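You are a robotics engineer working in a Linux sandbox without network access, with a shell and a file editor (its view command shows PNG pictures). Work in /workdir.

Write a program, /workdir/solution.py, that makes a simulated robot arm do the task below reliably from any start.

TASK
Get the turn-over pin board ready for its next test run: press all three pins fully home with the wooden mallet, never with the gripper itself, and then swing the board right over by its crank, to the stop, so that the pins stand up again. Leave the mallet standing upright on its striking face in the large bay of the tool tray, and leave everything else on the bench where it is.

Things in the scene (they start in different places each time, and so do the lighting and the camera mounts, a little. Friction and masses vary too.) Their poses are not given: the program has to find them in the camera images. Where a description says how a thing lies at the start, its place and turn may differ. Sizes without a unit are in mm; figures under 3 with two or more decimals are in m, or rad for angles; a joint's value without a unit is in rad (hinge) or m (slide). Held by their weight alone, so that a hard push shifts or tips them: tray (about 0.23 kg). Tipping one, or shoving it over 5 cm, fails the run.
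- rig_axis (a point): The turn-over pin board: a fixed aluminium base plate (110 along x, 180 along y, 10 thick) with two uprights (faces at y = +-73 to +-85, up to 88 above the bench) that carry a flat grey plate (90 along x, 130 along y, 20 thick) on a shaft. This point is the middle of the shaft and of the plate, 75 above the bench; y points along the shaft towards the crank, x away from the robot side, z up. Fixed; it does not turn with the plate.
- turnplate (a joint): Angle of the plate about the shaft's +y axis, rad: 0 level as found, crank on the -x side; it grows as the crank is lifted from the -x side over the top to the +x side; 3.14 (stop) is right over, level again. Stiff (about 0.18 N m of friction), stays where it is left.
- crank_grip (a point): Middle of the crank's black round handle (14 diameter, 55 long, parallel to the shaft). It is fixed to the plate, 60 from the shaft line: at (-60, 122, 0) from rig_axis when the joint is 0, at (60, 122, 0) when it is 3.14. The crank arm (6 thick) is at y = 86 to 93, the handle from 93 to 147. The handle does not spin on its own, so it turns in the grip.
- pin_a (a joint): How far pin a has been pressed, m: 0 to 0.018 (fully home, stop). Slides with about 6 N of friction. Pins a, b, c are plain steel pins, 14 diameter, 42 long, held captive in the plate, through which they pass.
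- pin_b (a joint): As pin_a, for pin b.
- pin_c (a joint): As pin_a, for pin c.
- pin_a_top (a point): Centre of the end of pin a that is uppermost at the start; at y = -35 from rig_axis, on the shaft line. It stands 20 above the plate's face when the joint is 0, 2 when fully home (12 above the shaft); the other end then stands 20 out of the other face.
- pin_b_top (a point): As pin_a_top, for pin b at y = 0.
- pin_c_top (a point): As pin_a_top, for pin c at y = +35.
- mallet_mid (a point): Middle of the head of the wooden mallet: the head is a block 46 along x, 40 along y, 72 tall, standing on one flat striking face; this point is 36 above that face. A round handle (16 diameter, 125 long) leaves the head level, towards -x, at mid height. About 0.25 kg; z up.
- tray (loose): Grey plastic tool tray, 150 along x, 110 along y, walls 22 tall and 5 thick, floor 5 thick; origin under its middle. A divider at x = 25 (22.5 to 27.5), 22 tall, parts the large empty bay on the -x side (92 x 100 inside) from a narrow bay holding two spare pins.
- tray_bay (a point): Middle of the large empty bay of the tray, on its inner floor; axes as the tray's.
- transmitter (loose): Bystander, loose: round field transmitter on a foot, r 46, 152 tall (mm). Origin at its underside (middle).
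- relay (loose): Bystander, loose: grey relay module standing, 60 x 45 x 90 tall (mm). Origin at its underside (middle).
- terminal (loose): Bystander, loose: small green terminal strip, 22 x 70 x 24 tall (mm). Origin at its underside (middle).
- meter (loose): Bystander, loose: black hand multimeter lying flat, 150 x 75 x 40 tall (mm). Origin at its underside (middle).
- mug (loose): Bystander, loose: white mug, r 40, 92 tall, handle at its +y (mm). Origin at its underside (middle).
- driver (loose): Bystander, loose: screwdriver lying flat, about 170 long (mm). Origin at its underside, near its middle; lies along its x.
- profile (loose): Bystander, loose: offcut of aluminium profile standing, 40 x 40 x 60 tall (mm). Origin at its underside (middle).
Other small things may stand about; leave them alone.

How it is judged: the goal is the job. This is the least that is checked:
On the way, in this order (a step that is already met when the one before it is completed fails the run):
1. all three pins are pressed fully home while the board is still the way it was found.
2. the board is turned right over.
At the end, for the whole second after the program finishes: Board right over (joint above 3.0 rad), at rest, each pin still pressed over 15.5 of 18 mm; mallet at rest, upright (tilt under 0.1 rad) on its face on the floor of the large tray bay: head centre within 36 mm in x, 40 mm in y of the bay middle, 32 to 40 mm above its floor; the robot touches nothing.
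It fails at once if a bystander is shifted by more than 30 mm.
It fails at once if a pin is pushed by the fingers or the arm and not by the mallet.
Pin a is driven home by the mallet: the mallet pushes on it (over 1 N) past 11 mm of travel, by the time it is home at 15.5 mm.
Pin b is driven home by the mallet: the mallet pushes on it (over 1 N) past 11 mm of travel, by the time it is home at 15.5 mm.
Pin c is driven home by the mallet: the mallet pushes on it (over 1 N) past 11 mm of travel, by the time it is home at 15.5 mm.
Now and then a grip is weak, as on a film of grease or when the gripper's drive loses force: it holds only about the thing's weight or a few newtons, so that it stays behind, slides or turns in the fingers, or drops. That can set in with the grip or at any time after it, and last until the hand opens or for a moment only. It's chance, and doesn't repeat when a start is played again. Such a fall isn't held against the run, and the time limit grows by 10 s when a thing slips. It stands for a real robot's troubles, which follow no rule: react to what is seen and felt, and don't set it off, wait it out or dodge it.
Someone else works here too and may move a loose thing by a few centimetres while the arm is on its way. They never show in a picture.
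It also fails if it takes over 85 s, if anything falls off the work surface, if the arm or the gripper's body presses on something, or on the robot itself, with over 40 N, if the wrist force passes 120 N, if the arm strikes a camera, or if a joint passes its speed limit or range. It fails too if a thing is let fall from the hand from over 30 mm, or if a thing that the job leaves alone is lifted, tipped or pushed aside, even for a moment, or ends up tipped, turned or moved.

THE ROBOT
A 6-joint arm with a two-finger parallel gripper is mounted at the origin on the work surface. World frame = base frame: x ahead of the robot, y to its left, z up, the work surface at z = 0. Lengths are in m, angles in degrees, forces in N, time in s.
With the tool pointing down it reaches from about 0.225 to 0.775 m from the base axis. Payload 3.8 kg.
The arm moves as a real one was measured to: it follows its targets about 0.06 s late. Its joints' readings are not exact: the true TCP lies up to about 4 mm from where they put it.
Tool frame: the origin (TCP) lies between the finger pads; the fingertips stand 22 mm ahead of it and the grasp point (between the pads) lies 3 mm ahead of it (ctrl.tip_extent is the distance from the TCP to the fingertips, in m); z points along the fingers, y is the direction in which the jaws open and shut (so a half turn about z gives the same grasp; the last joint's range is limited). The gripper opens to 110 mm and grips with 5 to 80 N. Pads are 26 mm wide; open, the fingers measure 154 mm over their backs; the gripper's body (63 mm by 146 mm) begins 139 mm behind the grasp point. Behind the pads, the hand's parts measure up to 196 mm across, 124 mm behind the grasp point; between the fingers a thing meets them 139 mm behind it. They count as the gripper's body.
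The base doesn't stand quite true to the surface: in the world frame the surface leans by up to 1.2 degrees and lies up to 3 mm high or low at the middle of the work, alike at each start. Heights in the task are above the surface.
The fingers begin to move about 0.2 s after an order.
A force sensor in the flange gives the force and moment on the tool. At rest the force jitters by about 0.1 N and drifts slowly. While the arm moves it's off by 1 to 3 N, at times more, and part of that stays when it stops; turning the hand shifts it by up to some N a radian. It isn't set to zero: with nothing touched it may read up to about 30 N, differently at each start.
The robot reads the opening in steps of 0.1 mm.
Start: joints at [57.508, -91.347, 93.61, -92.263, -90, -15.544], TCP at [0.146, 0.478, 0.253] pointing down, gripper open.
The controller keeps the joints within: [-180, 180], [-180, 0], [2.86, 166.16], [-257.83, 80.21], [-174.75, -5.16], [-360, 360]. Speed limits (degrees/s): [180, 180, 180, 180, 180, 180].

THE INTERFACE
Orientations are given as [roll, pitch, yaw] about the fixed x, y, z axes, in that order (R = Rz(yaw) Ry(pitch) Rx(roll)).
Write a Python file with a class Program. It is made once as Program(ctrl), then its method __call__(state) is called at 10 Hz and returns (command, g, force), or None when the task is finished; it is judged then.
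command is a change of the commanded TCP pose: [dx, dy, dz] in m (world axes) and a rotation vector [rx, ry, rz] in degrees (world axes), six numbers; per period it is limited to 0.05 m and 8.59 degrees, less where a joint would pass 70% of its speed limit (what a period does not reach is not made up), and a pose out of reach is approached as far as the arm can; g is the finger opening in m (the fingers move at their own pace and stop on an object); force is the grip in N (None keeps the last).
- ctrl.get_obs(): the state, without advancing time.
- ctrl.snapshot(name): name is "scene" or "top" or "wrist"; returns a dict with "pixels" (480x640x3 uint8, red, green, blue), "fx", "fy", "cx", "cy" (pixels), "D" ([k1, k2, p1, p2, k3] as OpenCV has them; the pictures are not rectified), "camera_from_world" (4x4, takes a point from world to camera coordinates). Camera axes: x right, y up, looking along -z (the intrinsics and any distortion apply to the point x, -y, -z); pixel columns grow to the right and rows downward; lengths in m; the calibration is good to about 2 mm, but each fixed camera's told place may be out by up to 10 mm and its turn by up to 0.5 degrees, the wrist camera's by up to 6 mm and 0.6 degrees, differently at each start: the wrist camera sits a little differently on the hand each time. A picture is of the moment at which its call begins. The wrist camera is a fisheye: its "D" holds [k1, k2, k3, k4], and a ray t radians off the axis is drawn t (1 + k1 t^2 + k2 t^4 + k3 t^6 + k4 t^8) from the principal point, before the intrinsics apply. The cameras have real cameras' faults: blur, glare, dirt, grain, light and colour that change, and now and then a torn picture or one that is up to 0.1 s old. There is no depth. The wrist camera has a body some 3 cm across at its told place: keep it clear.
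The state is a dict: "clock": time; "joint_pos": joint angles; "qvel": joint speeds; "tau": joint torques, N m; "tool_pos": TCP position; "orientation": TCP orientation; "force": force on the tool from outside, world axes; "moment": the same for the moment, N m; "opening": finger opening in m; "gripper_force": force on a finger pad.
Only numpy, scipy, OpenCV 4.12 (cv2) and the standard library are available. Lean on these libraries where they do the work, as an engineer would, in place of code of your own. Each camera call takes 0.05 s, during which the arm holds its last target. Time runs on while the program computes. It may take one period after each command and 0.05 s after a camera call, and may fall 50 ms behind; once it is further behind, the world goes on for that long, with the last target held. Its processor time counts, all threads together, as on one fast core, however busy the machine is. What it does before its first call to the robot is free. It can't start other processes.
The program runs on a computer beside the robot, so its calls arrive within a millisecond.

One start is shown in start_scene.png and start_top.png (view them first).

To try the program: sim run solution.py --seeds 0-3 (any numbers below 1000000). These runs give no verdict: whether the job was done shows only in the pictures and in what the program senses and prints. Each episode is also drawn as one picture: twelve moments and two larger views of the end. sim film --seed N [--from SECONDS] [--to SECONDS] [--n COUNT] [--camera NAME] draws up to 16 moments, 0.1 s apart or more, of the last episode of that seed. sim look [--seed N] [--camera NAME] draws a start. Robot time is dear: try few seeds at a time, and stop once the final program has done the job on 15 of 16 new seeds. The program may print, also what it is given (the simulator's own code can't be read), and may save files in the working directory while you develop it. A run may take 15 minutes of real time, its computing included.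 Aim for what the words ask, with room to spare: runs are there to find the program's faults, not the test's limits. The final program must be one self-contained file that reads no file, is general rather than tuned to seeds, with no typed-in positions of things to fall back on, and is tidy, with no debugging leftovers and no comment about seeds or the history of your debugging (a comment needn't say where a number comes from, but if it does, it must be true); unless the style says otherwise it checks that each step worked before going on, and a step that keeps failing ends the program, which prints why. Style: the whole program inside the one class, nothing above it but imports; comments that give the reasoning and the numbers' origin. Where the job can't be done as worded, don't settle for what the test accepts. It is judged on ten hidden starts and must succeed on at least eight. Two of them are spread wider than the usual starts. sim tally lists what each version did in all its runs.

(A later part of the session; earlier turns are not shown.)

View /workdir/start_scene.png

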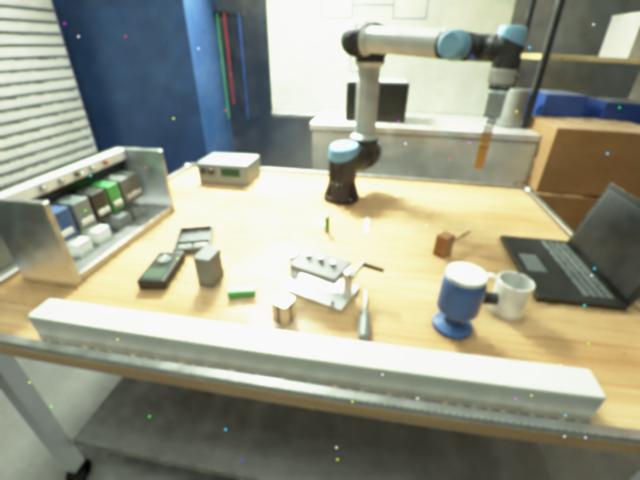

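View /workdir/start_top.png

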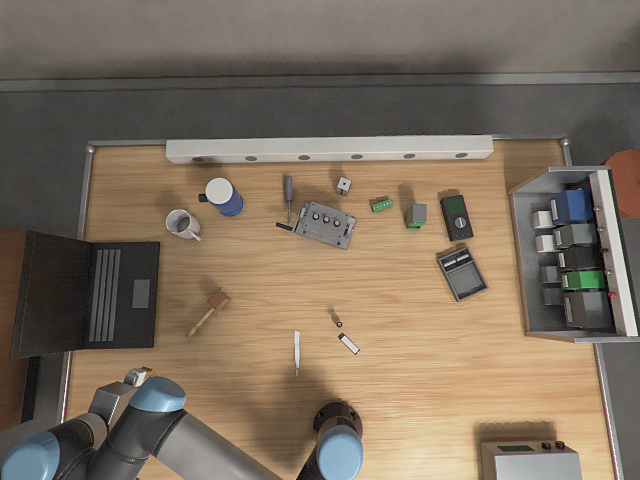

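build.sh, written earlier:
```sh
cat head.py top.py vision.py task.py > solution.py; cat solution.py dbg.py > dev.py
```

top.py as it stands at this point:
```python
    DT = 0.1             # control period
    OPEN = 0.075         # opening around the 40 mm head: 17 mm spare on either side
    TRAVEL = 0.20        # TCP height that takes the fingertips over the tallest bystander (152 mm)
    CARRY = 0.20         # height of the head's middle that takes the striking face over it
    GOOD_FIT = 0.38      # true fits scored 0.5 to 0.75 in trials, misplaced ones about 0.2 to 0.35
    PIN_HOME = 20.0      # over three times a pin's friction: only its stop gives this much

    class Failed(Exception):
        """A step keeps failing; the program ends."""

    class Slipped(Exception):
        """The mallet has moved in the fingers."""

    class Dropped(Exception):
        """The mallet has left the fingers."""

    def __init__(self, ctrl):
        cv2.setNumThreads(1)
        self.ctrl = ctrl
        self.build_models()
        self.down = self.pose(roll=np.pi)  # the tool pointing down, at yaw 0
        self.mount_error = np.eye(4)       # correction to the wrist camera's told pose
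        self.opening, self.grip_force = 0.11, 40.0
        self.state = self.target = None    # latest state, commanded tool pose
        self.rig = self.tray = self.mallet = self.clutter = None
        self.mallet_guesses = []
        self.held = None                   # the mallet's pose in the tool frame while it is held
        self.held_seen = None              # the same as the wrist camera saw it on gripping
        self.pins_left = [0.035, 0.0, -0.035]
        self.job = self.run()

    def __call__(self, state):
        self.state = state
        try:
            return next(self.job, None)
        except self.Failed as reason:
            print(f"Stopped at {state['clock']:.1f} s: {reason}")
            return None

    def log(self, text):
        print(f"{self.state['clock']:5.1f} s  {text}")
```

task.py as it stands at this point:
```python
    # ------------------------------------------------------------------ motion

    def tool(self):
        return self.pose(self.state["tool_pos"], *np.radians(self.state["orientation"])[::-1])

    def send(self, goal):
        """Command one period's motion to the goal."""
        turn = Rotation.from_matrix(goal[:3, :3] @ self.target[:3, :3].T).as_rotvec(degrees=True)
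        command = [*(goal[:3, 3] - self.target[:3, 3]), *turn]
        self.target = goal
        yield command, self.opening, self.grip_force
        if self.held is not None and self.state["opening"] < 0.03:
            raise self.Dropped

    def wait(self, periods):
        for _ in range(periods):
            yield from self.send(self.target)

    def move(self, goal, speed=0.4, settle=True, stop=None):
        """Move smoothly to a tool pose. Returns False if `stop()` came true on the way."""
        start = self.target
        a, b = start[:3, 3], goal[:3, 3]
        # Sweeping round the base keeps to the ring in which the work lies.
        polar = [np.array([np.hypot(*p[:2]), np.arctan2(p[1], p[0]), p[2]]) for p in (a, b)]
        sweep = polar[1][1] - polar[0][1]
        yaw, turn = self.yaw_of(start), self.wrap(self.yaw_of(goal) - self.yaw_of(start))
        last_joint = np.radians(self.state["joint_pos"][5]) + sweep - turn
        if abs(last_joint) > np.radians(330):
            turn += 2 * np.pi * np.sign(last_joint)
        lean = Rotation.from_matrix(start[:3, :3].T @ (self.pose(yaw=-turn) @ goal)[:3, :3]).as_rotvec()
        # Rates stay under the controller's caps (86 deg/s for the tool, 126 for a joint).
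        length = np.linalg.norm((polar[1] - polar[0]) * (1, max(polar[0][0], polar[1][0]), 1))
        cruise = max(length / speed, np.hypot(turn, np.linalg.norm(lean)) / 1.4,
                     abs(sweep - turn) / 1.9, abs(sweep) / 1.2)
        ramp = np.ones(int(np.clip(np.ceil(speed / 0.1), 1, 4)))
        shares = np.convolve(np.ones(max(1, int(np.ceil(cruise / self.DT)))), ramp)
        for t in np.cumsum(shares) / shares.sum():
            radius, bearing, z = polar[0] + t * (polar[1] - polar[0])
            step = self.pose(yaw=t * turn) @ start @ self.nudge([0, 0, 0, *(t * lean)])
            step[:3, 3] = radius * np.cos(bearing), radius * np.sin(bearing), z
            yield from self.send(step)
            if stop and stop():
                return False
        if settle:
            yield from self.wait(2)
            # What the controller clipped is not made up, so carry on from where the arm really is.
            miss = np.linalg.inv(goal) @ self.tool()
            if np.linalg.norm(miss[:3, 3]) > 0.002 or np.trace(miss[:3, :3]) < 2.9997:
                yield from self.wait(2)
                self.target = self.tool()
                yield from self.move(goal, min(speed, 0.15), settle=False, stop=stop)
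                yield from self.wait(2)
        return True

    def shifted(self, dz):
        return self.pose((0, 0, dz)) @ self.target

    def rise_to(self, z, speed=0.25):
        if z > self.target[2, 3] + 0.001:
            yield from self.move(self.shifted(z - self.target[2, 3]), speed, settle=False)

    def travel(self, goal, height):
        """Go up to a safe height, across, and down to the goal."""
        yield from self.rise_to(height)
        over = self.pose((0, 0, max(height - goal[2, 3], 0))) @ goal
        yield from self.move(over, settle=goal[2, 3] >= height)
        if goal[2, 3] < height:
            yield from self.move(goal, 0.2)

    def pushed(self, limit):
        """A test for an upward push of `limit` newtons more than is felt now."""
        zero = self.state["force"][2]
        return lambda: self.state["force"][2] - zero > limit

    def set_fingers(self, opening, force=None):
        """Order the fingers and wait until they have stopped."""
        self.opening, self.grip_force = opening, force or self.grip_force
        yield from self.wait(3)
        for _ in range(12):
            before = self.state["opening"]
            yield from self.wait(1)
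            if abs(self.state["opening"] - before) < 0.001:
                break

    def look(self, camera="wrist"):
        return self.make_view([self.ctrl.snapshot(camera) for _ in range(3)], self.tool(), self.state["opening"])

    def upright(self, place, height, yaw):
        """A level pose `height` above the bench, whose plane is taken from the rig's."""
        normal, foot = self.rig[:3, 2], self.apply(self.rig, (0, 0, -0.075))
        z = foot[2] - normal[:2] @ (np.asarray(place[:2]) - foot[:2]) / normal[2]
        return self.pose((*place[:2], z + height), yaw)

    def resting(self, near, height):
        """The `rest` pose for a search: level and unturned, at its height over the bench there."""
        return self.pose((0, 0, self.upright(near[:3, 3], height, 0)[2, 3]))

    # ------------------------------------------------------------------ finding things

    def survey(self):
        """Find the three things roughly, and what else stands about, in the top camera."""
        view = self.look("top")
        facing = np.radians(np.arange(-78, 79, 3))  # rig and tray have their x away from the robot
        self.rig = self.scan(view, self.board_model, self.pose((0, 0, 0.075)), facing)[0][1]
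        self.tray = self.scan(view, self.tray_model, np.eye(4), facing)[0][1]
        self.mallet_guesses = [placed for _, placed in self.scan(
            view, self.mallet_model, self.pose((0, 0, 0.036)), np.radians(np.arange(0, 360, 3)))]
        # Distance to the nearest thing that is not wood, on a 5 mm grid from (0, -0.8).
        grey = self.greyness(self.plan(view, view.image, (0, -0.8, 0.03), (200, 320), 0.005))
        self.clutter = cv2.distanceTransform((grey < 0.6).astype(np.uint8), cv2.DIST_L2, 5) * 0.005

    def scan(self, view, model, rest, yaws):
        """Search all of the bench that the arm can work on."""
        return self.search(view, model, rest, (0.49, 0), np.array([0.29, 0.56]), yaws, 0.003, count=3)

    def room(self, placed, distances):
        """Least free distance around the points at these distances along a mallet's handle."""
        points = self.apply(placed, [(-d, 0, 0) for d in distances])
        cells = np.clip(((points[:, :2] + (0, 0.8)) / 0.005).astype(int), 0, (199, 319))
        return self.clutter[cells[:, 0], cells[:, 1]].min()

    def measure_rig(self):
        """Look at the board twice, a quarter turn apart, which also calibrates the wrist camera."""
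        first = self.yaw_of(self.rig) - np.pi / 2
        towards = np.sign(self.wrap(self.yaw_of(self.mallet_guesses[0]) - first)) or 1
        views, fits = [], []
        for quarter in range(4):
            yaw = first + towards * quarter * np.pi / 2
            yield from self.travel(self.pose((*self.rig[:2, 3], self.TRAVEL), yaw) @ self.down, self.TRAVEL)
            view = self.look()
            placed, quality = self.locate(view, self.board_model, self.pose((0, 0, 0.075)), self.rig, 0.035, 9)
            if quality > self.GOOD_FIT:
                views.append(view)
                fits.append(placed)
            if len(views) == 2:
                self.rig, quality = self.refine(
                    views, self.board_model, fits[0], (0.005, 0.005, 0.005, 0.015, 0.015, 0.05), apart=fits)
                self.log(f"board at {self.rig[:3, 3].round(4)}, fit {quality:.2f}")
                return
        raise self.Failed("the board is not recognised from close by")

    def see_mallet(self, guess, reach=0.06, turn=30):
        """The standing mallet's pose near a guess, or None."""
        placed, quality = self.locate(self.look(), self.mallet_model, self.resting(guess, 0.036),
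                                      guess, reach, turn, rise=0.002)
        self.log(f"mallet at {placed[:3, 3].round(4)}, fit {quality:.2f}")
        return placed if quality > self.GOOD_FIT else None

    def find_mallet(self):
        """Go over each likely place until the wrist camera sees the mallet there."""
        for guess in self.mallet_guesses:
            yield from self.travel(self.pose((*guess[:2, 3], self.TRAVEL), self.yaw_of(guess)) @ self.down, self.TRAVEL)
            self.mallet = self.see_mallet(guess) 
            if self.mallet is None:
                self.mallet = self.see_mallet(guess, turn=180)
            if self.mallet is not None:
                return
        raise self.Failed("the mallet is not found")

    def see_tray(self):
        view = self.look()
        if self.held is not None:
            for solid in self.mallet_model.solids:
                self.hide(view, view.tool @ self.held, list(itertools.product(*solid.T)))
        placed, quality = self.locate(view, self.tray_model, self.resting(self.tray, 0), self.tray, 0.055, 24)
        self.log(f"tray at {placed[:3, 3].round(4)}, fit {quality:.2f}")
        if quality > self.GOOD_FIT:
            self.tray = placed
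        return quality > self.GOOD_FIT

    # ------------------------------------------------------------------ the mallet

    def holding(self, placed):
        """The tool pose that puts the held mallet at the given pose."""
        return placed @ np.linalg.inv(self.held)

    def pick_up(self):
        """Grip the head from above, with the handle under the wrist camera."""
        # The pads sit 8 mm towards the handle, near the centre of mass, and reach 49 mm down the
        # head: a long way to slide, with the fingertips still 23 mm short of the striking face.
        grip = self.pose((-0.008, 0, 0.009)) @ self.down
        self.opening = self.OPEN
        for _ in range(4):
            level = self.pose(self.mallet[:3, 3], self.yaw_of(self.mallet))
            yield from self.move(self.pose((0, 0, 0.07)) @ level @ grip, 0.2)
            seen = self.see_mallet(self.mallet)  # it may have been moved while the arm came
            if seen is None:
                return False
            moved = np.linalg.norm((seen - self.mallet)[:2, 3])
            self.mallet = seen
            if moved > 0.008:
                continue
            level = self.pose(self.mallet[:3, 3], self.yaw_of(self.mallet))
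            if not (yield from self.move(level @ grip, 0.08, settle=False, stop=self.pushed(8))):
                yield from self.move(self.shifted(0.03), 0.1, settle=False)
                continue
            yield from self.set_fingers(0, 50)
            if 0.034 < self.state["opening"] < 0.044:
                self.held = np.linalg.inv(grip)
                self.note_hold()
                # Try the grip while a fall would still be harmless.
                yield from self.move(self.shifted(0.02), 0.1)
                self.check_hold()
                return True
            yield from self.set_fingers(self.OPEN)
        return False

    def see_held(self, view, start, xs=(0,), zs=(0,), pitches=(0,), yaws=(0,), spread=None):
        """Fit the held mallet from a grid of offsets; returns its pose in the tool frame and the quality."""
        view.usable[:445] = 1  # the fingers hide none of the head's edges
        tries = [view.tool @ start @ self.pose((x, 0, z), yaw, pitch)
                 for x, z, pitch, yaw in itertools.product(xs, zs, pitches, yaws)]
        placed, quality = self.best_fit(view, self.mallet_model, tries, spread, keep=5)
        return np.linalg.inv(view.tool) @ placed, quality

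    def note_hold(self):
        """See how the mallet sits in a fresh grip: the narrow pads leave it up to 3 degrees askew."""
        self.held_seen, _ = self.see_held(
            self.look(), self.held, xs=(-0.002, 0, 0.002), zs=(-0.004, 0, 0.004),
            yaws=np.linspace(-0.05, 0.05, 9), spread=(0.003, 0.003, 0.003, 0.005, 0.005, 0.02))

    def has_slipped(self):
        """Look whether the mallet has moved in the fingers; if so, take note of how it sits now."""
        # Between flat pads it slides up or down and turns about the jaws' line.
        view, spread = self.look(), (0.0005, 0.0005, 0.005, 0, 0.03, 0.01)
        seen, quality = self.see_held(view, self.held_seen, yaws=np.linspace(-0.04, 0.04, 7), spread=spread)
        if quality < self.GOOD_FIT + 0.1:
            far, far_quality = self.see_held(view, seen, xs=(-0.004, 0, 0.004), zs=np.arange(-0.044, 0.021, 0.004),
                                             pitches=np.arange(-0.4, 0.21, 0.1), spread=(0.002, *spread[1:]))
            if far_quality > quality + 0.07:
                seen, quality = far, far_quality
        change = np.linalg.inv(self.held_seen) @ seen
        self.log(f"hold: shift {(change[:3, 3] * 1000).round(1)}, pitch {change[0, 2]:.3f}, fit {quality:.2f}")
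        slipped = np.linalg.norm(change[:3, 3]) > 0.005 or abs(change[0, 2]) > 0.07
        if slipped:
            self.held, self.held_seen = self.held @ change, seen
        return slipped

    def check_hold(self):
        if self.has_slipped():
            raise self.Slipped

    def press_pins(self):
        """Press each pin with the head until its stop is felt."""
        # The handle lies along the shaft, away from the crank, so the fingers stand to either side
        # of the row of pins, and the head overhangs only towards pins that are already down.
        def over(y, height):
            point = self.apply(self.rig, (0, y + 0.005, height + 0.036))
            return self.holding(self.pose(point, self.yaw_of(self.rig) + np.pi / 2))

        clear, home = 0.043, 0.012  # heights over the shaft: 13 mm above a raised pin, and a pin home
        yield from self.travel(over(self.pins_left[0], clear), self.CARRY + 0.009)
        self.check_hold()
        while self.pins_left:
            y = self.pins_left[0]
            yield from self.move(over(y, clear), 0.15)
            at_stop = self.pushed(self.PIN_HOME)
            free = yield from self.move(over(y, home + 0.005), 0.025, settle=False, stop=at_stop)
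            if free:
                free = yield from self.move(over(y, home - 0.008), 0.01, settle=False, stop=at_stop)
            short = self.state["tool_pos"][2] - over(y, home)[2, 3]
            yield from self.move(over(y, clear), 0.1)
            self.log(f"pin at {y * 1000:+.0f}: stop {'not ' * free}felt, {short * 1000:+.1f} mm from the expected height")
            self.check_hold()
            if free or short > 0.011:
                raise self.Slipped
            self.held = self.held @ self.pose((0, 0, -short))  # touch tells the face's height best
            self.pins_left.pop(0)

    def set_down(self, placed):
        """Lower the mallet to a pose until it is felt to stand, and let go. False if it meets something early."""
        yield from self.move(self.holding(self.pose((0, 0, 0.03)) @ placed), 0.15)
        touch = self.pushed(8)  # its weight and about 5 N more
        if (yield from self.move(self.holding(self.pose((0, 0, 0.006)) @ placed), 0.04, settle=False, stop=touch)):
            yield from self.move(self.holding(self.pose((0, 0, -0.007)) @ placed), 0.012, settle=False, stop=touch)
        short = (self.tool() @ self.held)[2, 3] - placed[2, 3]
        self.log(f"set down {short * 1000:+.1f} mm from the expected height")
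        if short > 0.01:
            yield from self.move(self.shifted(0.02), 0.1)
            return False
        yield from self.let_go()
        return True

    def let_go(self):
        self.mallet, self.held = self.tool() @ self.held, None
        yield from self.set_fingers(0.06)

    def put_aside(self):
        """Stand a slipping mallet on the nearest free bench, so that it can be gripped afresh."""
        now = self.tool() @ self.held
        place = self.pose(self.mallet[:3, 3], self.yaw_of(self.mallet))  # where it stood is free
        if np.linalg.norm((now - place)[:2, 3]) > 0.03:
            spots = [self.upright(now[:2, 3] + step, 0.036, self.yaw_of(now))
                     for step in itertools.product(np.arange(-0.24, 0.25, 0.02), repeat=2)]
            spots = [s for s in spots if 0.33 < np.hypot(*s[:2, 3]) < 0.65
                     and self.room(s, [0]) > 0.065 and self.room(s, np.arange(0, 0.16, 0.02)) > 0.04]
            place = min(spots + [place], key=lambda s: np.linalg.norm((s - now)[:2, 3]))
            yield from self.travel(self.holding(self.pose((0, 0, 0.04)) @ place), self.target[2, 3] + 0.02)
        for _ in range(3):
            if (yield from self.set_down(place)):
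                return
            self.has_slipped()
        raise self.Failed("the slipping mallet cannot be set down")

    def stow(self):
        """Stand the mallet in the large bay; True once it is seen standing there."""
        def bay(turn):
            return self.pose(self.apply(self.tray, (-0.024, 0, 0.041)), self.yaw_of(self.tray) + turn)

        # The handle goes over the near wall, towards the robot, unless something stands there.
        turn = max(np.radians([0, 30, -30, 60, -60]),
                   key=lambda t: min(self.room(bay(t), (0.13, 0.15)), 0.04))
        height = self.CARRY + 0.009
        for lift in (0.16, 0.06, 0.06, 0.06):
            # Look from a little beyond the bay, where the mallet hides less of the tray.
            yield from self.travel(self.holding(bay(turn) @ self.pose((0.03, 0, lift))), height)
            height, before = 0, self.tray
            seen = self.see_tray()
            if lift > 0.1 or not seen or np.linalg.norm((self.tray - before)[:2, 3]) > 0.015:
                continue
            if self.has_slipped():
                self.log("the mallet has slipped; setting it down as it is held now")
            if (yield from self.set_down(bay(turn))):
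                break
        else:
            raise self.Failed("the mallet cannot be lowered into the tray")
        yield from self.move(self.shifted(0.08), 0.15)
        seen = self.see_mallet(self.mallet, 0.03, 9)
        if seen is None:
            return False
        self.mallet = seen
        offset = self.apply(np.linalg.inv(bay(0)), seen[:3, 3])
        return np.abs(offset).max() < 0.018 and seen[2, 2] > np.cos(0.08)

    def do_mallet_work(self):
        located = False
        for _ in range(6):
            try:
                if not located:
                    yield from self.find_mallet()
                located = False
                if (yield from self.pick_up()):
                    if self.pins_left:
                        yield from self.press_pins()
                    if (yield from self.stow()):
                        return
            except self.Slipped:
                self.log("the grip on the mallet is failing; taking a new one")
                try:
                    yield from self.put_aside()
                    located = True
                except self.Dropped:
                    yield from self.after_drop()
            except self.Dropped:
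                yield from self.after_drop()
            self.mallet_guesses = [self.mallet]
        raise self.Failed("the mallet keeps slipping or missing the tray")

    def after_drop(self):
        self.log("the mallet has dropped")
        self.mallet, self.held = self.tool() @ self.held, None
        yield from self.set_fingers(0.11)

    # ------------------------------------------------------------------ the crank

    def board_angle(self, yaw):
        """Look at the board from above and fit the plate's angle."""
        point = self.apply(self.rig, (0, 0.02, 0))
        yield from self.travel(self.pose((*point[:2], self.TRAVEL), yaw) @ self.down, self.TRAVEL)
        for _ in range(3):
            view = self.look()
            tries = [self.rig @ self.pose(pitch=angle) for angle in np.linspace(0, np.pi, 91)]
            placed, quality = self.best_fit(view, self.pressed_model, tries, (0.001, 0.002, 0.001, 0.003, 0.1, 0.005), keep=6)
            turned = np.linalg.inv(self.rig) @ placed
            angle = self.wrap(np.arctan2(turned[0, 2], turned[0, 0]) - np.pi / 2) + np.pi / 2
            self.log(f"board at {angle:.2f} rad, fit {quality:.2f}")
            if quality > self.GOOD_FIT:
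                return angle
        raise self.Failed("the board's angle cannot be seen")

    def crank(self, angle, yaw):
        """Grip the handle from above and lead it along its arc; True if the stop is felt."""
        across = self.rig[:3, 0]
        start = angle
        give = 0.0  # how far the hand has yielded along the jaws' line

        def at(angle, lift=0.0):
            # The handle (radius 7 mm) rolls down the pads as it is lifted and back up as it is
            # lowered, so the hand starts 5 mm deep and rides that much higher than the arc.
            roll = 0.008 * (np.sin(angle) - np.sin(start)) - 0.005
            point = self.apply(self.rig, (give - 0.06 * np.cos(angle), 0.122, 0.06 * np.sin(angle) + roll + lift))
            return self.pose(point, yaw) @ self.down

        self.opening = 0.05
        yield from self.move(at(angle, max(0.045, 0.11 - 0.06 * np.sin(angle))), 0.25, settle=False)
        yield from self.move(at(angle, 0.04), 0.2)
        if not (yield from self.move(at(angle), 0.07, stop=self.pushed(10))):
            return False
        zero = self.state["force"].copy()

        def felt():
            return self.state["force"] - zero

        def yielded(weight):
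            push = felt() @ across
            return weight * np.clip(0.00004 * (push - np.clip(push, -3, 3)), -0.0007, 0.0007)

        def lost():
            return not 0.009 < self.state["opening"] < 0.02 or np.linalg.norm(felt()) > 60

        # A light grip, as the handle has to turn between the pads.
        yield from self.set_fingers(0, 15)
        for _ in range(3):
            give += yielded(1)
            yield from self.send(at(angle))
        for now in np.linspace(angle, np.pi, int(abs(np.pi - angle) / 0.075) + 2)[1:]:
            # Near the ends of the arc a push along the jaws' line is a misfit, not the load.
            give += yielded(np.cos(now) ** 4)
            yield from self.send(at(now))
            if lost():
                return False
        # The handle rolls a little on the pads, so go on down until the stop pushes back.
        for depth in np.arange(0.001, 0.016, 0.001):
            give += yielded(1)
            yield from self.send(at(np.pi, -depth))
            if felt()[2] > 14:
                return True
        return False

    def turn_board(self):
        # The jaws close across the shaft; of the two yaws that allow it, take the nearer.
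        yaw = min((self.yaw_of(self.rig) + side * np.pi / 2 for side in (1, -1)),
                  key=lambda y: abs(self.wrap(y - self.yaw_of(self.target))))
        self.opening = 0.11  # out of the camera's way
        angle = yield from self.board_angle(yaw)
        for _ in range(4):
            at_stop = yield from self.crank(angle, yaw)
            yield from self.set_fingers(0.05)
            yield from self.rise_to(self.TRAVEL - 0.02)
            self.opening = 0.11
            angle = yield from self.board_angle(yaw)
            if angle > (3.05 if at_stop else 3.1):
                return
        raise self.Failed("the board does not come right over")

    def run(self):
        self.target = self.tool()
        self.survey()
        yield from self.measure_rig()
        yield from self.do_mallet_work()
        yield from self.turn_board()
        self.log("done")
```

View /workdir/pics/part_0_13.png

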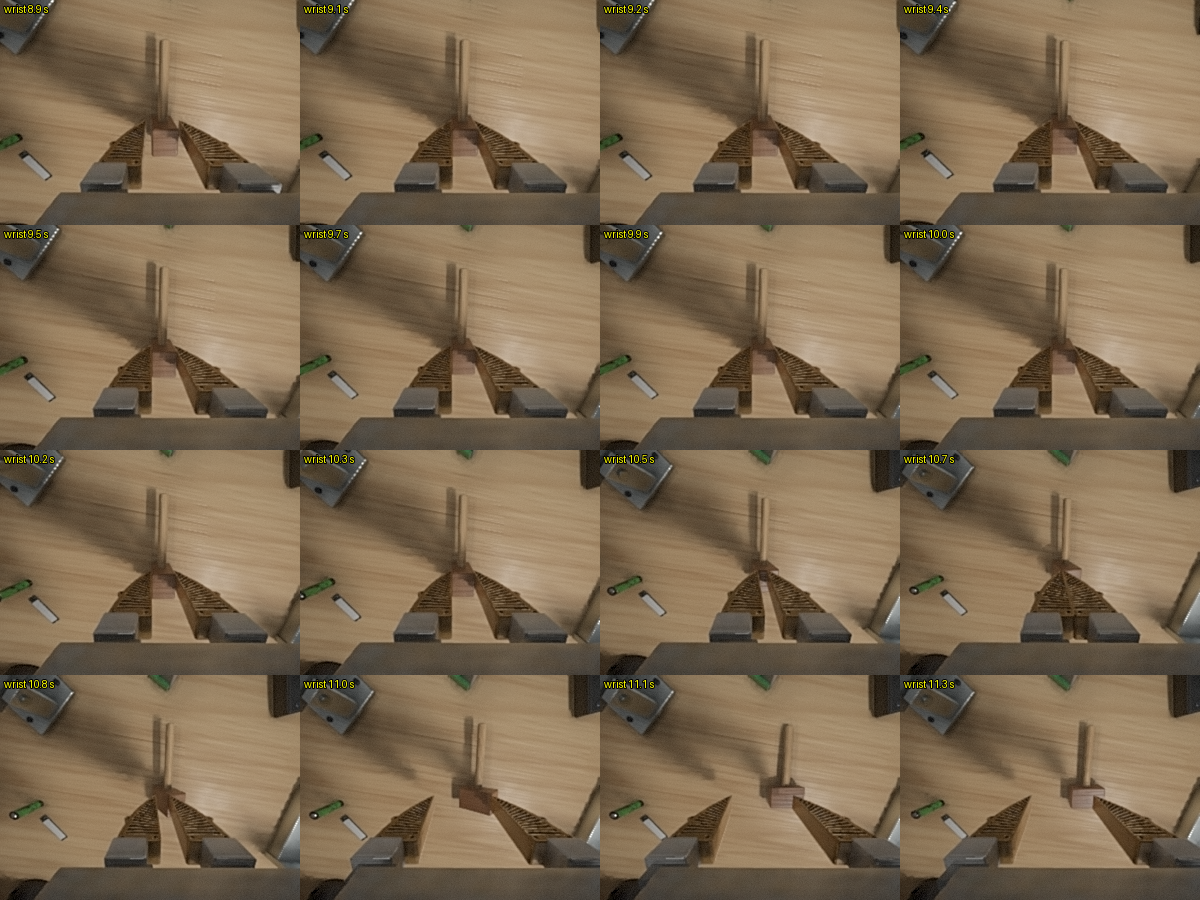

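```bash
cd /workdir; cat > t6.py <<'E'
import pickle,glob,numpy as np
o=[]
for fn in sorted(glob.glob('data/r[0-9]*.pk')):
  tr,pics,rig,tray=pickle.load(open(fn,'rb'))
  i=next(k for k,t in enumerate(tr) if t[2]==0)
  T=tr[i][1]; a=[t[0] for t in tr[i+1:i+3]]
  j=[k for k in range(i+5,i+14) if abs(tr[k][0]['tool_pos'][2]-T[2,3]-.02)<.001]
  b=[tr[k][0] for k in j]
  d=lambda k:T[:3,:3].T@(np.mean([s[k] for s in b],0)-np.mean([s[k] for s in a],0))
  o.append(np.r_[d('force'),d('moment')])
o=np.array(o); print(o.round(3)); print(np.median(o,0))
E
python3 t6.py
```

```text
[[-1.260e-01 -4.850e-01  8.330e-01  1.350e-01  3.300e-02  6.000e-03]
 [ 5.150e-01  1.230e-01  3.059e+00 -5.000e-03  0.000e+00  1.800e-02]
 [ 2.450e-01  2.380e-01  3.273e+00 -1.400e-02  4.500e-02 -8.000e-03]
 [ 3.310e-01  8.100e-02  2.584e+00  4.000e-03 -1.000e-03 -4.000e-03]
 [-3.600e-01 -2.760e-01  7.400e-02  9.800e-02 -5.300e-02 -0.000e+00]
 [-2.670e-01 -1.280e-01  2.962e+00 -1.000e-03  3.000e-02 -4.000e-03]
 [ 3.480e-01 -3.800e-02  3.519e+00 -2.600e-02  4.000e-03 -6.000e-03]
 [ 7.130e-01  5.360e-01  3.531e+00 -3.000e-02  2.600e-02  1.000e-03]
 [-4.480e-01 -1.520e-01  3.327e+00  7.000e-03 -1.200e-02  1.000e-03]
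 [ 2.420e-01  2.010e-01  3.352e+00 -3.900e-02  3.800e-02  6.000e-03]
 [-2.670e-01  6.320e-01  1.996e+00 -2.000e-02  5.000e-03  6.000e-03]
 [-3.000e-03  2.760e-01  3.430e+00 -2.000e-02 -1.300e-02  1.200e-02]
 [-4.540e-01  5.300e-02  3.405e+00  1.000e-03 -5.000e-03 -1.100e-02]
 [ 5.570e-01  2.610e-01  2.098e+00 -3.000e-03 -8.000e-03  4.000e-03]
 [-3.000e-02  4.760e-01  3.044e+00 -7.300e-02  2.900e-02 -2.100e-02]
 [ 2.070e-01 -1.280e-01  3.167e+00  1.600e-02  2.000e-02  1.000e-03]]
[ 1.02182374e-01  1.02031638e-01  3.11259300e+00 -3.87729861e-03
  4.40777048e-03  9.33950856e-04]
```

```bash
cd /workdir; cat > top.py <<'E'
    DT = 0.1             # control period
    TRAVEL = 0.20        # TCP height that takes the fingertips over the tallest bystander (152 mm)
    CARRY = 0.21         # TCP height that takes the held mallet's striking face over it
    BALANCE = 0.009      # the mallet balances about this far from the head's middle (wrist moments)
    GOOD_FIT = 0.38      # true fits scored about 0.5 to 0.75 in trials, fits 1 cm off 0.1 to 0.35
    SURE_FIT = 0.48      # below this, other explanations of a picture are tried as well
    PIN_HOME = 20.0      # over three times a pin's friction: only its stop pushes back this hard

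    class Failed(Exception):
        """A step keeps failing; the program ends."""

    class Slipped(Exception):
        """The grip on the mallet has gone weak, or the mallet has moved in it."""

    class Dropped(Exception):
        """The mallet has left the fingers."""

    def __init__(self, ctrl):
        cv2.setNumThreads(1)
        self.ctrl = ctrl
        self.build_models()
        self.down = self.pose(roll=np.pi)  # the tool pointing down, at yaw 0
        self.mount_error = np.eye(4)       # correction to the wrist camera's told pose
        self.opening, self.grip_force = 0.11, 40.0
        self.state = self.target = None    # latest state, commanded tool pose
        self.parked = None                 # the start pose, which leaves the top camera's view free
        self.rig = self.tray = self.mallet = None
        self.mallet_guesses = []
        self.clutter = None                # map of the free distance around each spot of the bench
        self.stood = None                  # where the mallet last stood upright
        self.fell_at = None                # where it left the fingers, until it is gripped again
        self.held = None                   # the mallet's pose in the tool frame while it is held
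        self.held_seen = None              # the same as the wrist camera sees it, to compare with
        self.watch_grip = False
        self.pins_left = [0.035, 0.0, -0.035]
        self.job = self.run()

    def __call__(self, state):
        self.state = state
        try:
            return next(self.job, None)
        except self.Failed as reason:
            print(f"Stopped at {state['clock']:.1f} s: {reason}")
            return None

    def log(self, text):
        print(f"{self.state['clock']:5.1f} s  {text}")

E
python3 - <<'E'
s=open('task.py').read()
s=s.replace("""            raise self.Dropped

""","""            raise self.Dropped
        if self.watch_grip and self.grip_is_weak():
            raise self.Slipped

    def grip_is_weak(self):
        return self.state["gripper_force"] < 0.7 * self.grip_force

""",1)
s=s.replace("""        ramp = np.ones""","""        # With the mallet, a long sweep bows inwards, over the open bench instead of the bystanders.
        bow = 0 if self.held is None else np.clip((polar[0][0] + polar[1][0]) / 2 - 0.45, 0, 0.2 * abs(sweep))
        ramp = np.ones""")
s=s.replace("""            radius, bearing, z = polar[0] + t * (polar[1] - polar[0])
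""","""            radius, bearing, z = polar[0] + t * (polar[1] - polar[0]) - (bow * np.sin(np.pi * t), 0, 0)
""")
s=s.replace("""        yield from self.move(over, settle=goal[2, 3] >= height)""","""        yield from self.move(over, 0.4 if self.held is None else 0.3, settle=goal[2, 3] >= height)""")
a=s.index("    def resting("); b=s.index("    # ------------------------------------------------------------------ finding")
s=s[:a]+'''    def resting(self, near, height, pitch=0.0, roll=0.0):
        """The `rest` pose for a search: unturned, at its height over the bench there."""
        return self.pose((0, 0, self.upright(near[:3, 3], height, 0)[2, 3]), 0, pitch, roll)

'''+s[b:]
a=s.index("    def room("); b=s.index("    def measure_rig")
s=s[:a]+'''    def room(self, points):
        """Least free distance around a row of points (or around each of several rows)."""
        cells = np.clip(((points[..., :2] + (0, 0.8)) / 0.005).astype(int), 0, (199, 319))
        return self.clutter[cells[..., 0], cells[..., 1]].min(-1)

'''+s[b:]
a=s.index("    def see_mallet("); b=s.index("    def see_held")
s=s[:a]+'''    def see_mallet(self, guess, reach=0.06, turn=30):
        """Look for the mallet near a guess, standing or fallen over; True if it is seen."""
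        view = self.look()
        # Height of the head's middle, pitch and roll: standing, on its side, and then resting on
        # the handle's tip or with the handle propped up on something.
        plain = [(0.036, 0, 0), (0.02, 0, np.pi / 2)]
        leaning = [(0.04, -0.22, 0), (0.04, 0.2, 0), (0.023, 0.15, np.pi / 2), (0.026, 0.35, np.pi / 2)]
        fits = []
        for rests in (plain, leaning):
            fits += [self.locate(view, self.mallet_model, self.resting(guess, *rest), guess, reach, turn, rise=0.002)
                     for rest in rests]
            placed, quality = max(fits, key=lambda fit: fit[1])
            if quality > self.SURE_FIT or turn > 90:
                break
            guess, reach, turn = placed, 0.025, 12
        if quality > self.GOOD_FIT:
            self.mallet = placed
        self.log(f"mallet at {placed[:3, 3].round(3)}, tilt {np.arccos(placed[2, 2]):.2f} rad, fit {quality:.2f}")
        return quality > self.GOOD_FIT

    def find_mallet(self):
        """Go over each likely place until the wrist camera sees the mallet there."""
        self.opening = 0.11
        for _ in range(2):
            for guess in self.mallet_guesses:
                over = self.pose((*guess[:2, 3], self.TRAVEL), self.yaw_of(guess)) @ self.down
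                yield from self.travel(over, self.TRAVEL)
                if (self.fell_at is None and self.see_mallet(guess)) or self.see_mallet(guess, 0.13, 180):
                    return
            yield from self.travel(self.parked, self.TRAVEL)
            view, yaws = self.look("top"), np.radians(np.arange(0, 360, 3))
            found = [pair for rest in (self.pose((0, 0, 0.036)), self.pose((0, 0, 0.02), roll=np.pi / 2))
                     for pair in self.scan(view, self.mallet_model, rest, yaws)]
            self.mallet_guesses = [placed for _, placed in sorted(found, key=lambda pair: -pair[0])[:3]]
        raise self.Failed("the mallet is not found")

    def see_tray(self, mallet):
        """Look for the tray near where it was, past the mallet at the given pose; True if it is seen."""
        view = self.look()
        for solid in self.mallet_model.solids:
            self.hide(view, mallet, list(itertools.product(*solid.T)))
        placed, quality = self.locate(view, self.tray_model, self.resting(self.tray, 0), self.tray, 0.06, 24)
        if quality > self.SURE_FIT:
            self.tray = placed
        self.log(f"tray at {placed[:3, 3].round(3)}, fit {quality:.2f}")
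        return quality > self.SURE_FIT

    # ------------------------------------------------------------------ holding the mallet

    def holding(self, placed, lift=0.0):
        """The tool pose that puts the held mallet at the given pose, or `lift` above it."""
        return self.pose((0, 0, lift)) @ placed @ np.linalg.inv(self.held)

    def carried(self):
        return self.tool() @ self.held

    def pick_up(self):
        """Grip the head from above, with the handle under the wrist camera; True if that worked."""
        # The pads sit over the balance point and reach 49 mm down the head: a long way to slide,
        # with the fingertips still 23 mm short of the striking face.
        grip = self.pose((-self.BALANCE, 0, 0.009)) @ self.down
        for _ in range(3):
            before = self.mallet
            self.opening = 0.075  # 17 mm to spare on either side of the head
            yield from self.move(self.pose(before[:3, 3] + (0, 0, 0.08), self.yaw_of(before)) @ grip, 0.2)
            if not self.see_mallet(before):  # it may have been moved while the arm came
                return False
            if np.linalg.norm((self.mallet - before)[:2, 3]) < 0.008:
                break
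        if self.mallet[2, 2] < 0.7:
            yield from self.stand_up()
            return False
        level = self.pose(self.mallet[:3, 3], self.yaw_of(self.mallet))
        self.stood = level
        if not (yield from self.take(level if self.mallet[2, 2] > np.cos(0.1) else self.mallet, grip, 0.04)):
            return False
        self.note_hold()
        # Try the grip while a fall would still be harmless.
        yield from self.move(self.holding(level, 0.02), 0.1)
        self.check_hold()
        return True

    def take(self, placed, grip, width):
        """Go in to a grip on the mallet and close on a head of that width; True if it is held."""
        zero = self.state["force"].copy()
        if (yield from self.move(placed @ grip, 0.08, settle=False,
                                 stop=lambda: np.linalg.norm(self.state["force"] - zero) > 9)):
            yield from self.set_fingers(0, 50)
            if abs(self.state["opening"] - width) < 0.005:
                self.held, self.held_seen, self.fell_at = np.linalg.inv(grip), None, None
                self.watch_grip = True
                return True
            yield from self.set_fingers(width + 0.025)
        self.log("the grip on the mallet missed")
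        yield from self.back_off()
        return False

    def back_off(self):
        yield from self.move(self.target @ self.pose((0, 0, -0.08)), 0.15)

    def stand_up(self):
        """Stand a mallet that lies on its side on a striking face again."""
        # The hand comes in at 45 degrees over an upper corner of the head, with its fingertips
        # 5 mm clear of the handle, and leans 45 degrees the other way once the head is upright.
        def corner_grip(placed):
            side = np.sign(placed[2, 1])
            x, z = np.array([0, -side, 1]) / np.sqrt(2), np.array([0, -side, -1]) / np.sqrt(2)
            grip = np.eye(4)
            grip[:3] = np.column_stack([x, np.cross(z, x), z, 0.014 * x - 0.035 * z])
            return grip

        def merit(placed):
            """Room for the leaning hand; all else equal, the end that fell outwards was the top."""
            hand = self.apply(placed @ corner_grip(placed), [(0, 0, -d) for d in (0.05, 0.1, 0.15, 0.37)])
            outwards = self.fell_at is not None and placed[:2, 2] @ (placed[:2, 3] - self.fell_at) > 0
            return min(self.room(hand[:3]), 0.04) + 0.01 * outwards - (not 0.27 < np.hypot(*hand[3, :2]) < 0.78)

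        self.log("the mallet lies on its side; standing it up")
        placed = max((self.mallet, self.mallet @ self.pose(roll=np.pi)), key=merit)
        grip = corner_grip(placed)
        self.opening = 0.07
        yield from self.travel(placed @ grip @ self.pose((0, 0, -0.06)), self.TRAVEL - 0.02)
        # Seen from this angle, its height shows better than it did from above.
        tries = [self.pose((0, 0, dz)) @ placed for dz in np.linspace(-0.009, 0.009, 7)]
        seen, quality = self.best_fit(self.look(), self.mallet_model, tries, (0.002, 0.002, 0.001, 0.01, 0.01, 0.01), keep=3)
        if (yield from self.take(seen if quality > self.GOOD_FIT else placed, grip, 0.046)):
            yield from self.rise_to(self.TRAVEL - 0.02, 0.15)
            spot = self.free_spot(self.yaw_of(placed) + np.arange(8) * np.pi / 4)
            yield from self.travel(self.holding(spot, 0.05), self.TRAVEL - 0.02)
            if not (yield from self.set_down(spot)):
                raise self.Slipped

'''+s[b:]
s=s.replace("if quality < self.GOOD_FIT + 0.1:","if quality < self.SURE_FIT:")
s=s.replace("""        # Between flat pads it slides""","""        if self.held_seen is None:
            return False
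        # Between flat pads it slides""")
a=s.index("    def press_pins("); b=s.index("    # ------------------------------------------------------------------ the crank")
s=s[:a]+'''    def set_down(self, placed):
        """Lower the mallet until it is felt to stand, and let go. False if it meets something early."""
        if self.carried()[2, 3] > placed[2, 3] + 0.035:
            yield from self.move(self.holding(placed, 0.025), 0.15)
        touch = self.pushed(8)  # its weight and about 5 N more
        for lift, speed in ((0.006, 0.04), (-0.009, 0.012)):
            if self.carried()[2, 3] > placed[2, 3] + lift and not touch():
                yield from self.move(self.holding(placed, lift), speed, settle=False, stop=touch)
        if self.carried()[2, 3] > placed[2, 3] + 0.011:  # the tray's walls stand 17 mm above its floor
            self.log("the mallet met something on its way down")
            yield from self.move(self.shifted(0.02), 0.1)
            return False
        self.mallet, self.held, self.watch_grip = self.carried(), None, False
        self.mallet_guesses = [self.mallet]
        yield from self.set_fingers(self.state["opening"] + 0.022)
        yield from self.back_off()
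        return True

    # ------------------------------------------------------------------ when the grip fails

    def free_spot(self, yaws):
        """The nearest pose to stand the held mallet in, with room for its handle and for the hand."""
        now = self.carried()
        steps = np.array(list(itertools.product(np.arange(-0.3, 0.31, 0.02), repeat=2)))
        spots = now[:2, 3] + steps
        best = np.inf, self.stood
        for yaw in yaws:
            turned = self.pose(yaw=yaw)
            handle = self.apply(turned, [(-d, 0, 0) for d in np.arange(0, 0.16, 0.02)])
            hand = self.apply(self.holding(turned), [(0, 0, -d) for d in (0, 0.1, 0.2, 0.37)])
            radii = np.linalg.norm(spots[:, None] + hand[:, :2], axis=2)
            free = ((self.room(spots[:, None] + handle[:, :2]) > 0.04) & (self.room(spots[:, None] + hand[:3, :2]) > 0.06)
                    & (radii.min(1) > 0.3) & (radii.max(1) < 0.7))
            cost = np.where(free, np.hypot(*steps.T) + 0.1 * abs(self.wrap(yaw - self.yaw_of(now))), np.inf)
            if cost.min() < best[0]:
                best = cost.min(), self.upright(spots[cost.argmin()], 0.036, yaw)
        return best[1]

    def regrip_on_pins(self):
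        """Rest the mallet on the pins below it, and open and close the fingers around it."""
        _, y, z = self.apply(np.linalg.inv(self.rig), self.carried()[:3, 3])
        raised = any(abs(pin - y) < 0.028 for pin in self.pins_left)  # half the head and half a pin
        gap = z - 0.036 - (0.03 if raised else 0.012)
        if gap > 0.002:
            yield from self.move(self.shifted(-gap), 0.06, settle=False, stop=self.pushed(12))
        elif not self.grip_is_weak():  # a stroke that did not take: ease off before opening
            yield from self.move(self.shifted(0.002), 0.06, settle=False)
        self.opening = 0.048  # the fingers stay close enough to keep it from falling sideways
        yield from self.wait(3)
        yield from self.set_fingers(0)
        yield from self.wait(2)

    def put_aside(self):
        """Stand a slipping mallet down at once, on the nearest safe place, to be gripped afresh."""
        self.watch_grip = False
        now = self.carried()
        x, y, _ = self.apply(np.linalg.inv(self.rig), now[:3, 3])
        if abs(x) < 0.008 and abs(y) < 0.055 and self.held_seen is not None:
            yield from self.regrip_on_pins()
            self.has_slipped()
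        if now[2, 2] < 0.7:  # still on its side: lay it back where it was
            place = self.mallet
        else:
            places = [self.stood, self.free_spot([self.yaw_of(now)])] + [self.bay(self.handle_turn())] * (not self.pins_left)
            place = min(places, key=lambda p: np.linalg.norm((p - now)[:2, 3]))
        if np.linalg.norm((now - place)[:2, 3]) > 0.025:
            yield from self.travel(self.holding(place, 0.05), self.CARRY)
        elif now[2, 3] > place[2, 3] + 0.06:
            yield from self.move(self.holding(place, 0.05), 0.25)
        for _ in range(3):
            self.has_slipped()  # how far down the fingers it hangs by now
            if (yield from self.set_down(place)):
                return
        raise self.Failed("the slipping mallet cannot be set down")

    def after_drop(self):
        self.log("the mallet has dropped")
        self.mallet, self.held, self.watch_grip = self.carried(), None, False
        self.mallet_guesses, self.fell_at = [self.mallet], self.mallet[:2, 3]
        # The shut fingertips may rest on it: opening them there would topple it.
        yield from self.rise_to(max(self.target[2, 3] + 0.02, self.TRAVEL))

    # ------------------------------------------------------------------ pins and tray

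    def press_pins(self):
        """Press each pin with the head until its stop is felt."""
        # The handle lies along the shaft, away from the crank, so the fingers stand to either side
        # of the row of pins, and the head overhangs only towards pins that are already down.
        def over(y, height):
            point = self.apply(self.rig, (0, y + self.BALANCE, height + 0.036))
            return self.holding(self.pose(point, self.yaw_of(self.rig) + np.pi / 2))

        clear, home = 0.043, 0.012  # heights over the shaft: 13 mm above a raised pin, and a pin home
        yield from self.travel(over(self.pins_left[0], clear), self.CARRY)
        self.check_hold()
        for y in list(self.pins_left):
            yield from self.move(over(y, clear), 0.15)
            at_stop = self.pushed(self.PIN_HOME)
            free = yield from self.move(over(y, home + 0.005), 0.025, settle=False, stop=at_stop)
            if free:
                free = yield from self.move(over(y, home - 0.011), 0.01, settle=False, stop=at_stop)
            short = self.state["tool_pos"][2] - over(y, home)[2, 3]
            if free:  # the head is sliding up between the fingers
                raise self.Slipped
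            yield from self.move(over(y, clear), 0.1)
            self.check_hold()
            if short > 0.011:
                self.log(f"the stroke ended {short * 1000:.0f} mm early")
                raise self.Slipped
            self.log(f"pin at y = {y * 1000:+.0f} mm is home ({short * 1000:+.1f} mm from the expected height)")
            self.held = self.held @ self.pose((0, 0, -short))  # touch tells the face's height best
            self.pins_left.remove(y)

    def bay(self, turn=0.0):
        """The mallet's pose in the middle of the large bay."""
        return self.pose(self.apply(self.tray, (-0.024, 0, 0.041)), self.yaw_of(self.tray) + turn)

    def handle_turn(self):
        """The handle goes over the near wall, towards the robot, unless something stands there."""
        return max(np.radians([0, 30, -30, 60, -60]),
                   key=lambda turn: min(self.room(self.apply(self.bay(turn), [(-0.13, 0, 0), (-0.15, 0, 0)])), 0.04))

    def stow(self):
        """Stand the mallet in the large bay."""
        turn, height = self.handle_turn(), self.CARRY
        for lift in (0.16, 0.04, 0.04, 0.04, 0.04):
            # Look from high up and again from low down, since the tray may be moved meanwhile;
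            # a little beyond the bay's middle, the mallet hides less of the tray.
            yield from self.travel(self.holding(self.bay(turn) @ self.pose((0.012, 0, 0)), lift), height)
            height, before = 0, self.tray
            seen = self.see_tray(self.carried())
            if lift < 0.1 and seen and np.linalg.norm((self.tray - before)[:2, 3]) < 0.01:
                self.has_slipped()  # if so, it is set down as it hangs now
                if (yield from self.set_down(self.bay(turn))):
                    return
        raise self.Failed("the mallet cannot be lowered into the tray")

    def stowed(self):
        """Whether the mallet, just seen, stands upright and well inside the bay."""
        if np.linalg.norm((self.mallet - self.bay())[:2, 3]) > 0.06 or self.mallet[2, 2] < np.cos(0.08):
            return False
        self.see_tray(self.mallet)
        x, y, z = self.apply(np.linalg.inv(self.bay()), self.mallet[:3, 3])
        return max(abs(x), abs(y)) < 0.018 and abs(z) < 0.011

    def do_mallet_work(self):
        for _ in range(7):
            if self.mallet is None or self.fell_at is not None or not self.hovering() or not self.see_mallet(self.mallet):
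                yield from self.find_mallet()
            if not self.pins_left and self.stowed():
                self.log("the mallet stands in the bay")
                return
            try:
                try:
                    if (yield from self.pick_up()):
                        if self.pins_left:
                            yield from self.press_pins()
                        yield from self.stow()
                except self.Slipped:
                    self.log("the grip on the mallet is failing; taking a new one")
                    yield from self.put_aside()
            except self.Dropped:
                yield from self.after_drop()
        raise self.Failed("the mallet keeps slipping or missing the tray")

    def hovering(self):
        """Whether the hand points down, as it does after letting go of a mallet held from above."""
        return self.target[2, 2] < -0.95

'''+s[b:]
s=s.replace("""            return not 0.009 < self.state["opening"] < 0.02 or np.linalg.norm(felt()) > 60""","""            return self.grip_is_weak() or not 0.009 < self.state["opening"] < 0.02 or np.linalg.norm(felt()) > 50""")
s=s.replace("""            if lost():
""","""            if lost():
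                self.log("the grip on the crank is failing; taking a new one")
""")
s=s.replace("""        self.target = self.tool()
        self.survey()""","""        self.target = self.parked = self.tool()
        self.survey()""")
open('task.py','w').write(s)
E
sh build.sh
cat > drop.py <<'E'

_Q=Program
class Program(_Q):
    t0=None; td=None
    def send(s,goal):
        if s.held is not None and s.t0 is None and goal[2,3]>0.205: s.t0=s.state['clock']
        if s.t0 and s.state['clock']>s.t0+DELAY and s.td is None:
            s.td=s.state['clock']; print('TEST',MODE,s.td)
            if MODE=='drop': s.opening=0.05
            if MODE=='fake': s.fake=True
        if MODE=='drop' and s.td and s.opening==0.05 and s.state['clock']>s.td+.25 and s.held is not None: s.opening=0
        if s.td and s.state['clock']>s.td+4 and s.held is not None and s.held_seen is not None and s.watch_grip and goal[2,3]>.15 and STOP: raise s.Failed('test over')
        return _Q.send(s,goal)
    fake=False
    def grip_is_weak(s):
        if s.opening>0: s.fake=False
        if MODE=='drop' and s.td and s.state['clock']<s.td+1: return False
        return s.fake or _Q.grip_is_weak(s)
E
cat > test.sh <<'E'
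(cat dev.py; echo "MODE='$1';DELAY=$2;STOP=${4:-1}"; cat drop.py) > devdrop.py; sim run devdrop.py --seeds $3 | grep -v printed
E
sh test.sh drop 0.5 4; sh test.sh fake 5.0 12
```

```text
seed 4: ran (34.03 s, 2.33 s of it while the program computed)
  peaks (forces smoothed over 0.04 s; joint_speed as a share of its limit): {'wrist_N': 12.29, 'joint_speed': 0.57}
    tag 321954
      4.7 s  board at [0.5764 0.0462 0.0672], fit 0.63
      6.5 s  mallet at [ 0.469 -0.397  0.025], tilt 0.02 rad, fit 0.49
      7.7 s  mallet at [ 0.468 -0.397  0.023], tilt 0.01 rad, fit 0.47
     10.7 s  hold: shift [ 0.1  0.1 -0.3], pitch 0.008, fit 0.61
    TEST drop 12.2667
     12.9 s  the mallet has dropped
     13.8 s  mallet at [ 0.495 -0.169  0.007], tilt 1.57 rad, fit 0.58
     15.4 s  mallet at [ 0.493 -0.168  0.006], tilt 1.57 rad, fit 0.52
     15.4 s  the mallet lies on its side; standing it up
     28.5 s  mallet at [ 0.525 -0.208  0.026], tilt 0.01 rad, fit 0.55
     29.6 s  mallet at [ 0.525 -0.207  0.025], tilt 0.01 rad, fit 0.54
     32.1 s  hold: shift [0.  0.  0.6], pitch -0.001, fit 0.53
    Stopped at 32.7 s: test over
seed 4 drawn, picture: /workdir/pics/film_45_4.png
1 run
seed 12: ran (39.9 s, 2.0 s of it while the program computed)
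  peaks (forces smoothed over 0.04 s; joint_speed as a share of its limit): {'wrist_N': 28.1, 'joint_speed': 0.42}
    tag 345027
      4.8 s  board at [0.6534 0.0341 0.0744], fit 0.60
      6.9 s  mallet at [ 0.366 -0.328  0.035], tilt 0.01 rad, fit 0.57
      7.9 s  mallet at [ 0.365 -0.328  0.034], tilt 0.02 rad, fit 0.59
     10.4 s  hold: shift [-0.   0.1 -0.2], pitch 0.001, fit 0.63
     14.2 s  hold: shift [-0.   0.  -0.2], pitch 0.007, fit 0.65
    TEST fake 16.3083
     16.4 s  the grip on the mallet is failing; taking a new one
     17.3 s  hold: shift [  0.6   0.1 -19.2], pitch 0.045, fit 0.63
     19.7 s  hold: shift [-0.2 -0.2  1.1], pitch -0.025, fit 0.60
     22.6 s  mallet at [0.536 0.141 0.038], tilt 0.01 rad, fit 0.59
     23.4 s  mallet at [0.536 0.142 0.037], tilt 0.01 rad, fit 0.60
     24.4 s  the grip on the mallet missed
     25.3 s  mallet at [0.536 0.142 0.037], tilt 0.01 rad, fit 0.59
     26.0 s  mallet at [0.536 0.142 0.036], tilt 0.01 rad, fit 0.61
     27.1 s  the grip on the mallet missed
     28.0 s  mallet at [0.536 0.142 0.037], tilt 0.00 rad, fit 0.58
     28.7 s  mallet at [0.536 0.142 0.037], tilt 0.01 rad, fit 0.61
     29.7 s  the grip on the mallet missed
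     30.6 s  mallet at [0.536 0.142 0.037], tilt 0.00 rad, fit 0.60
     31.3 s  mallet at [0.536 0.142 0.036], tilt 0.00 rad, fit 0.60
     32.5 s  the grip on the mallet missed
     33.4 s  mallet at [0.536 0.142 0.037], tilt 0.01 rad, fit 0.58
     34.2 s  mallet at [0.536 0.142 0.037], tilt 0.01 rad, fit 0.62
     35.1 s  the grip on the mallet missed
     36.0 s  mallet at [0.536 0.142 0.037], tilt 0.00 rad, fit 0.58
     36.8 s  mallet at [0.536 0.142 0.037], tilt 0.00 rad, fit 0.60
     37.7 s  the grip on the mallet missed
    Stopped at 38.6 s: the mallet keeps slipping or missing the tray
seed 12 drawn, picture: /workdir/pics/film_46_12.png
1 run
```

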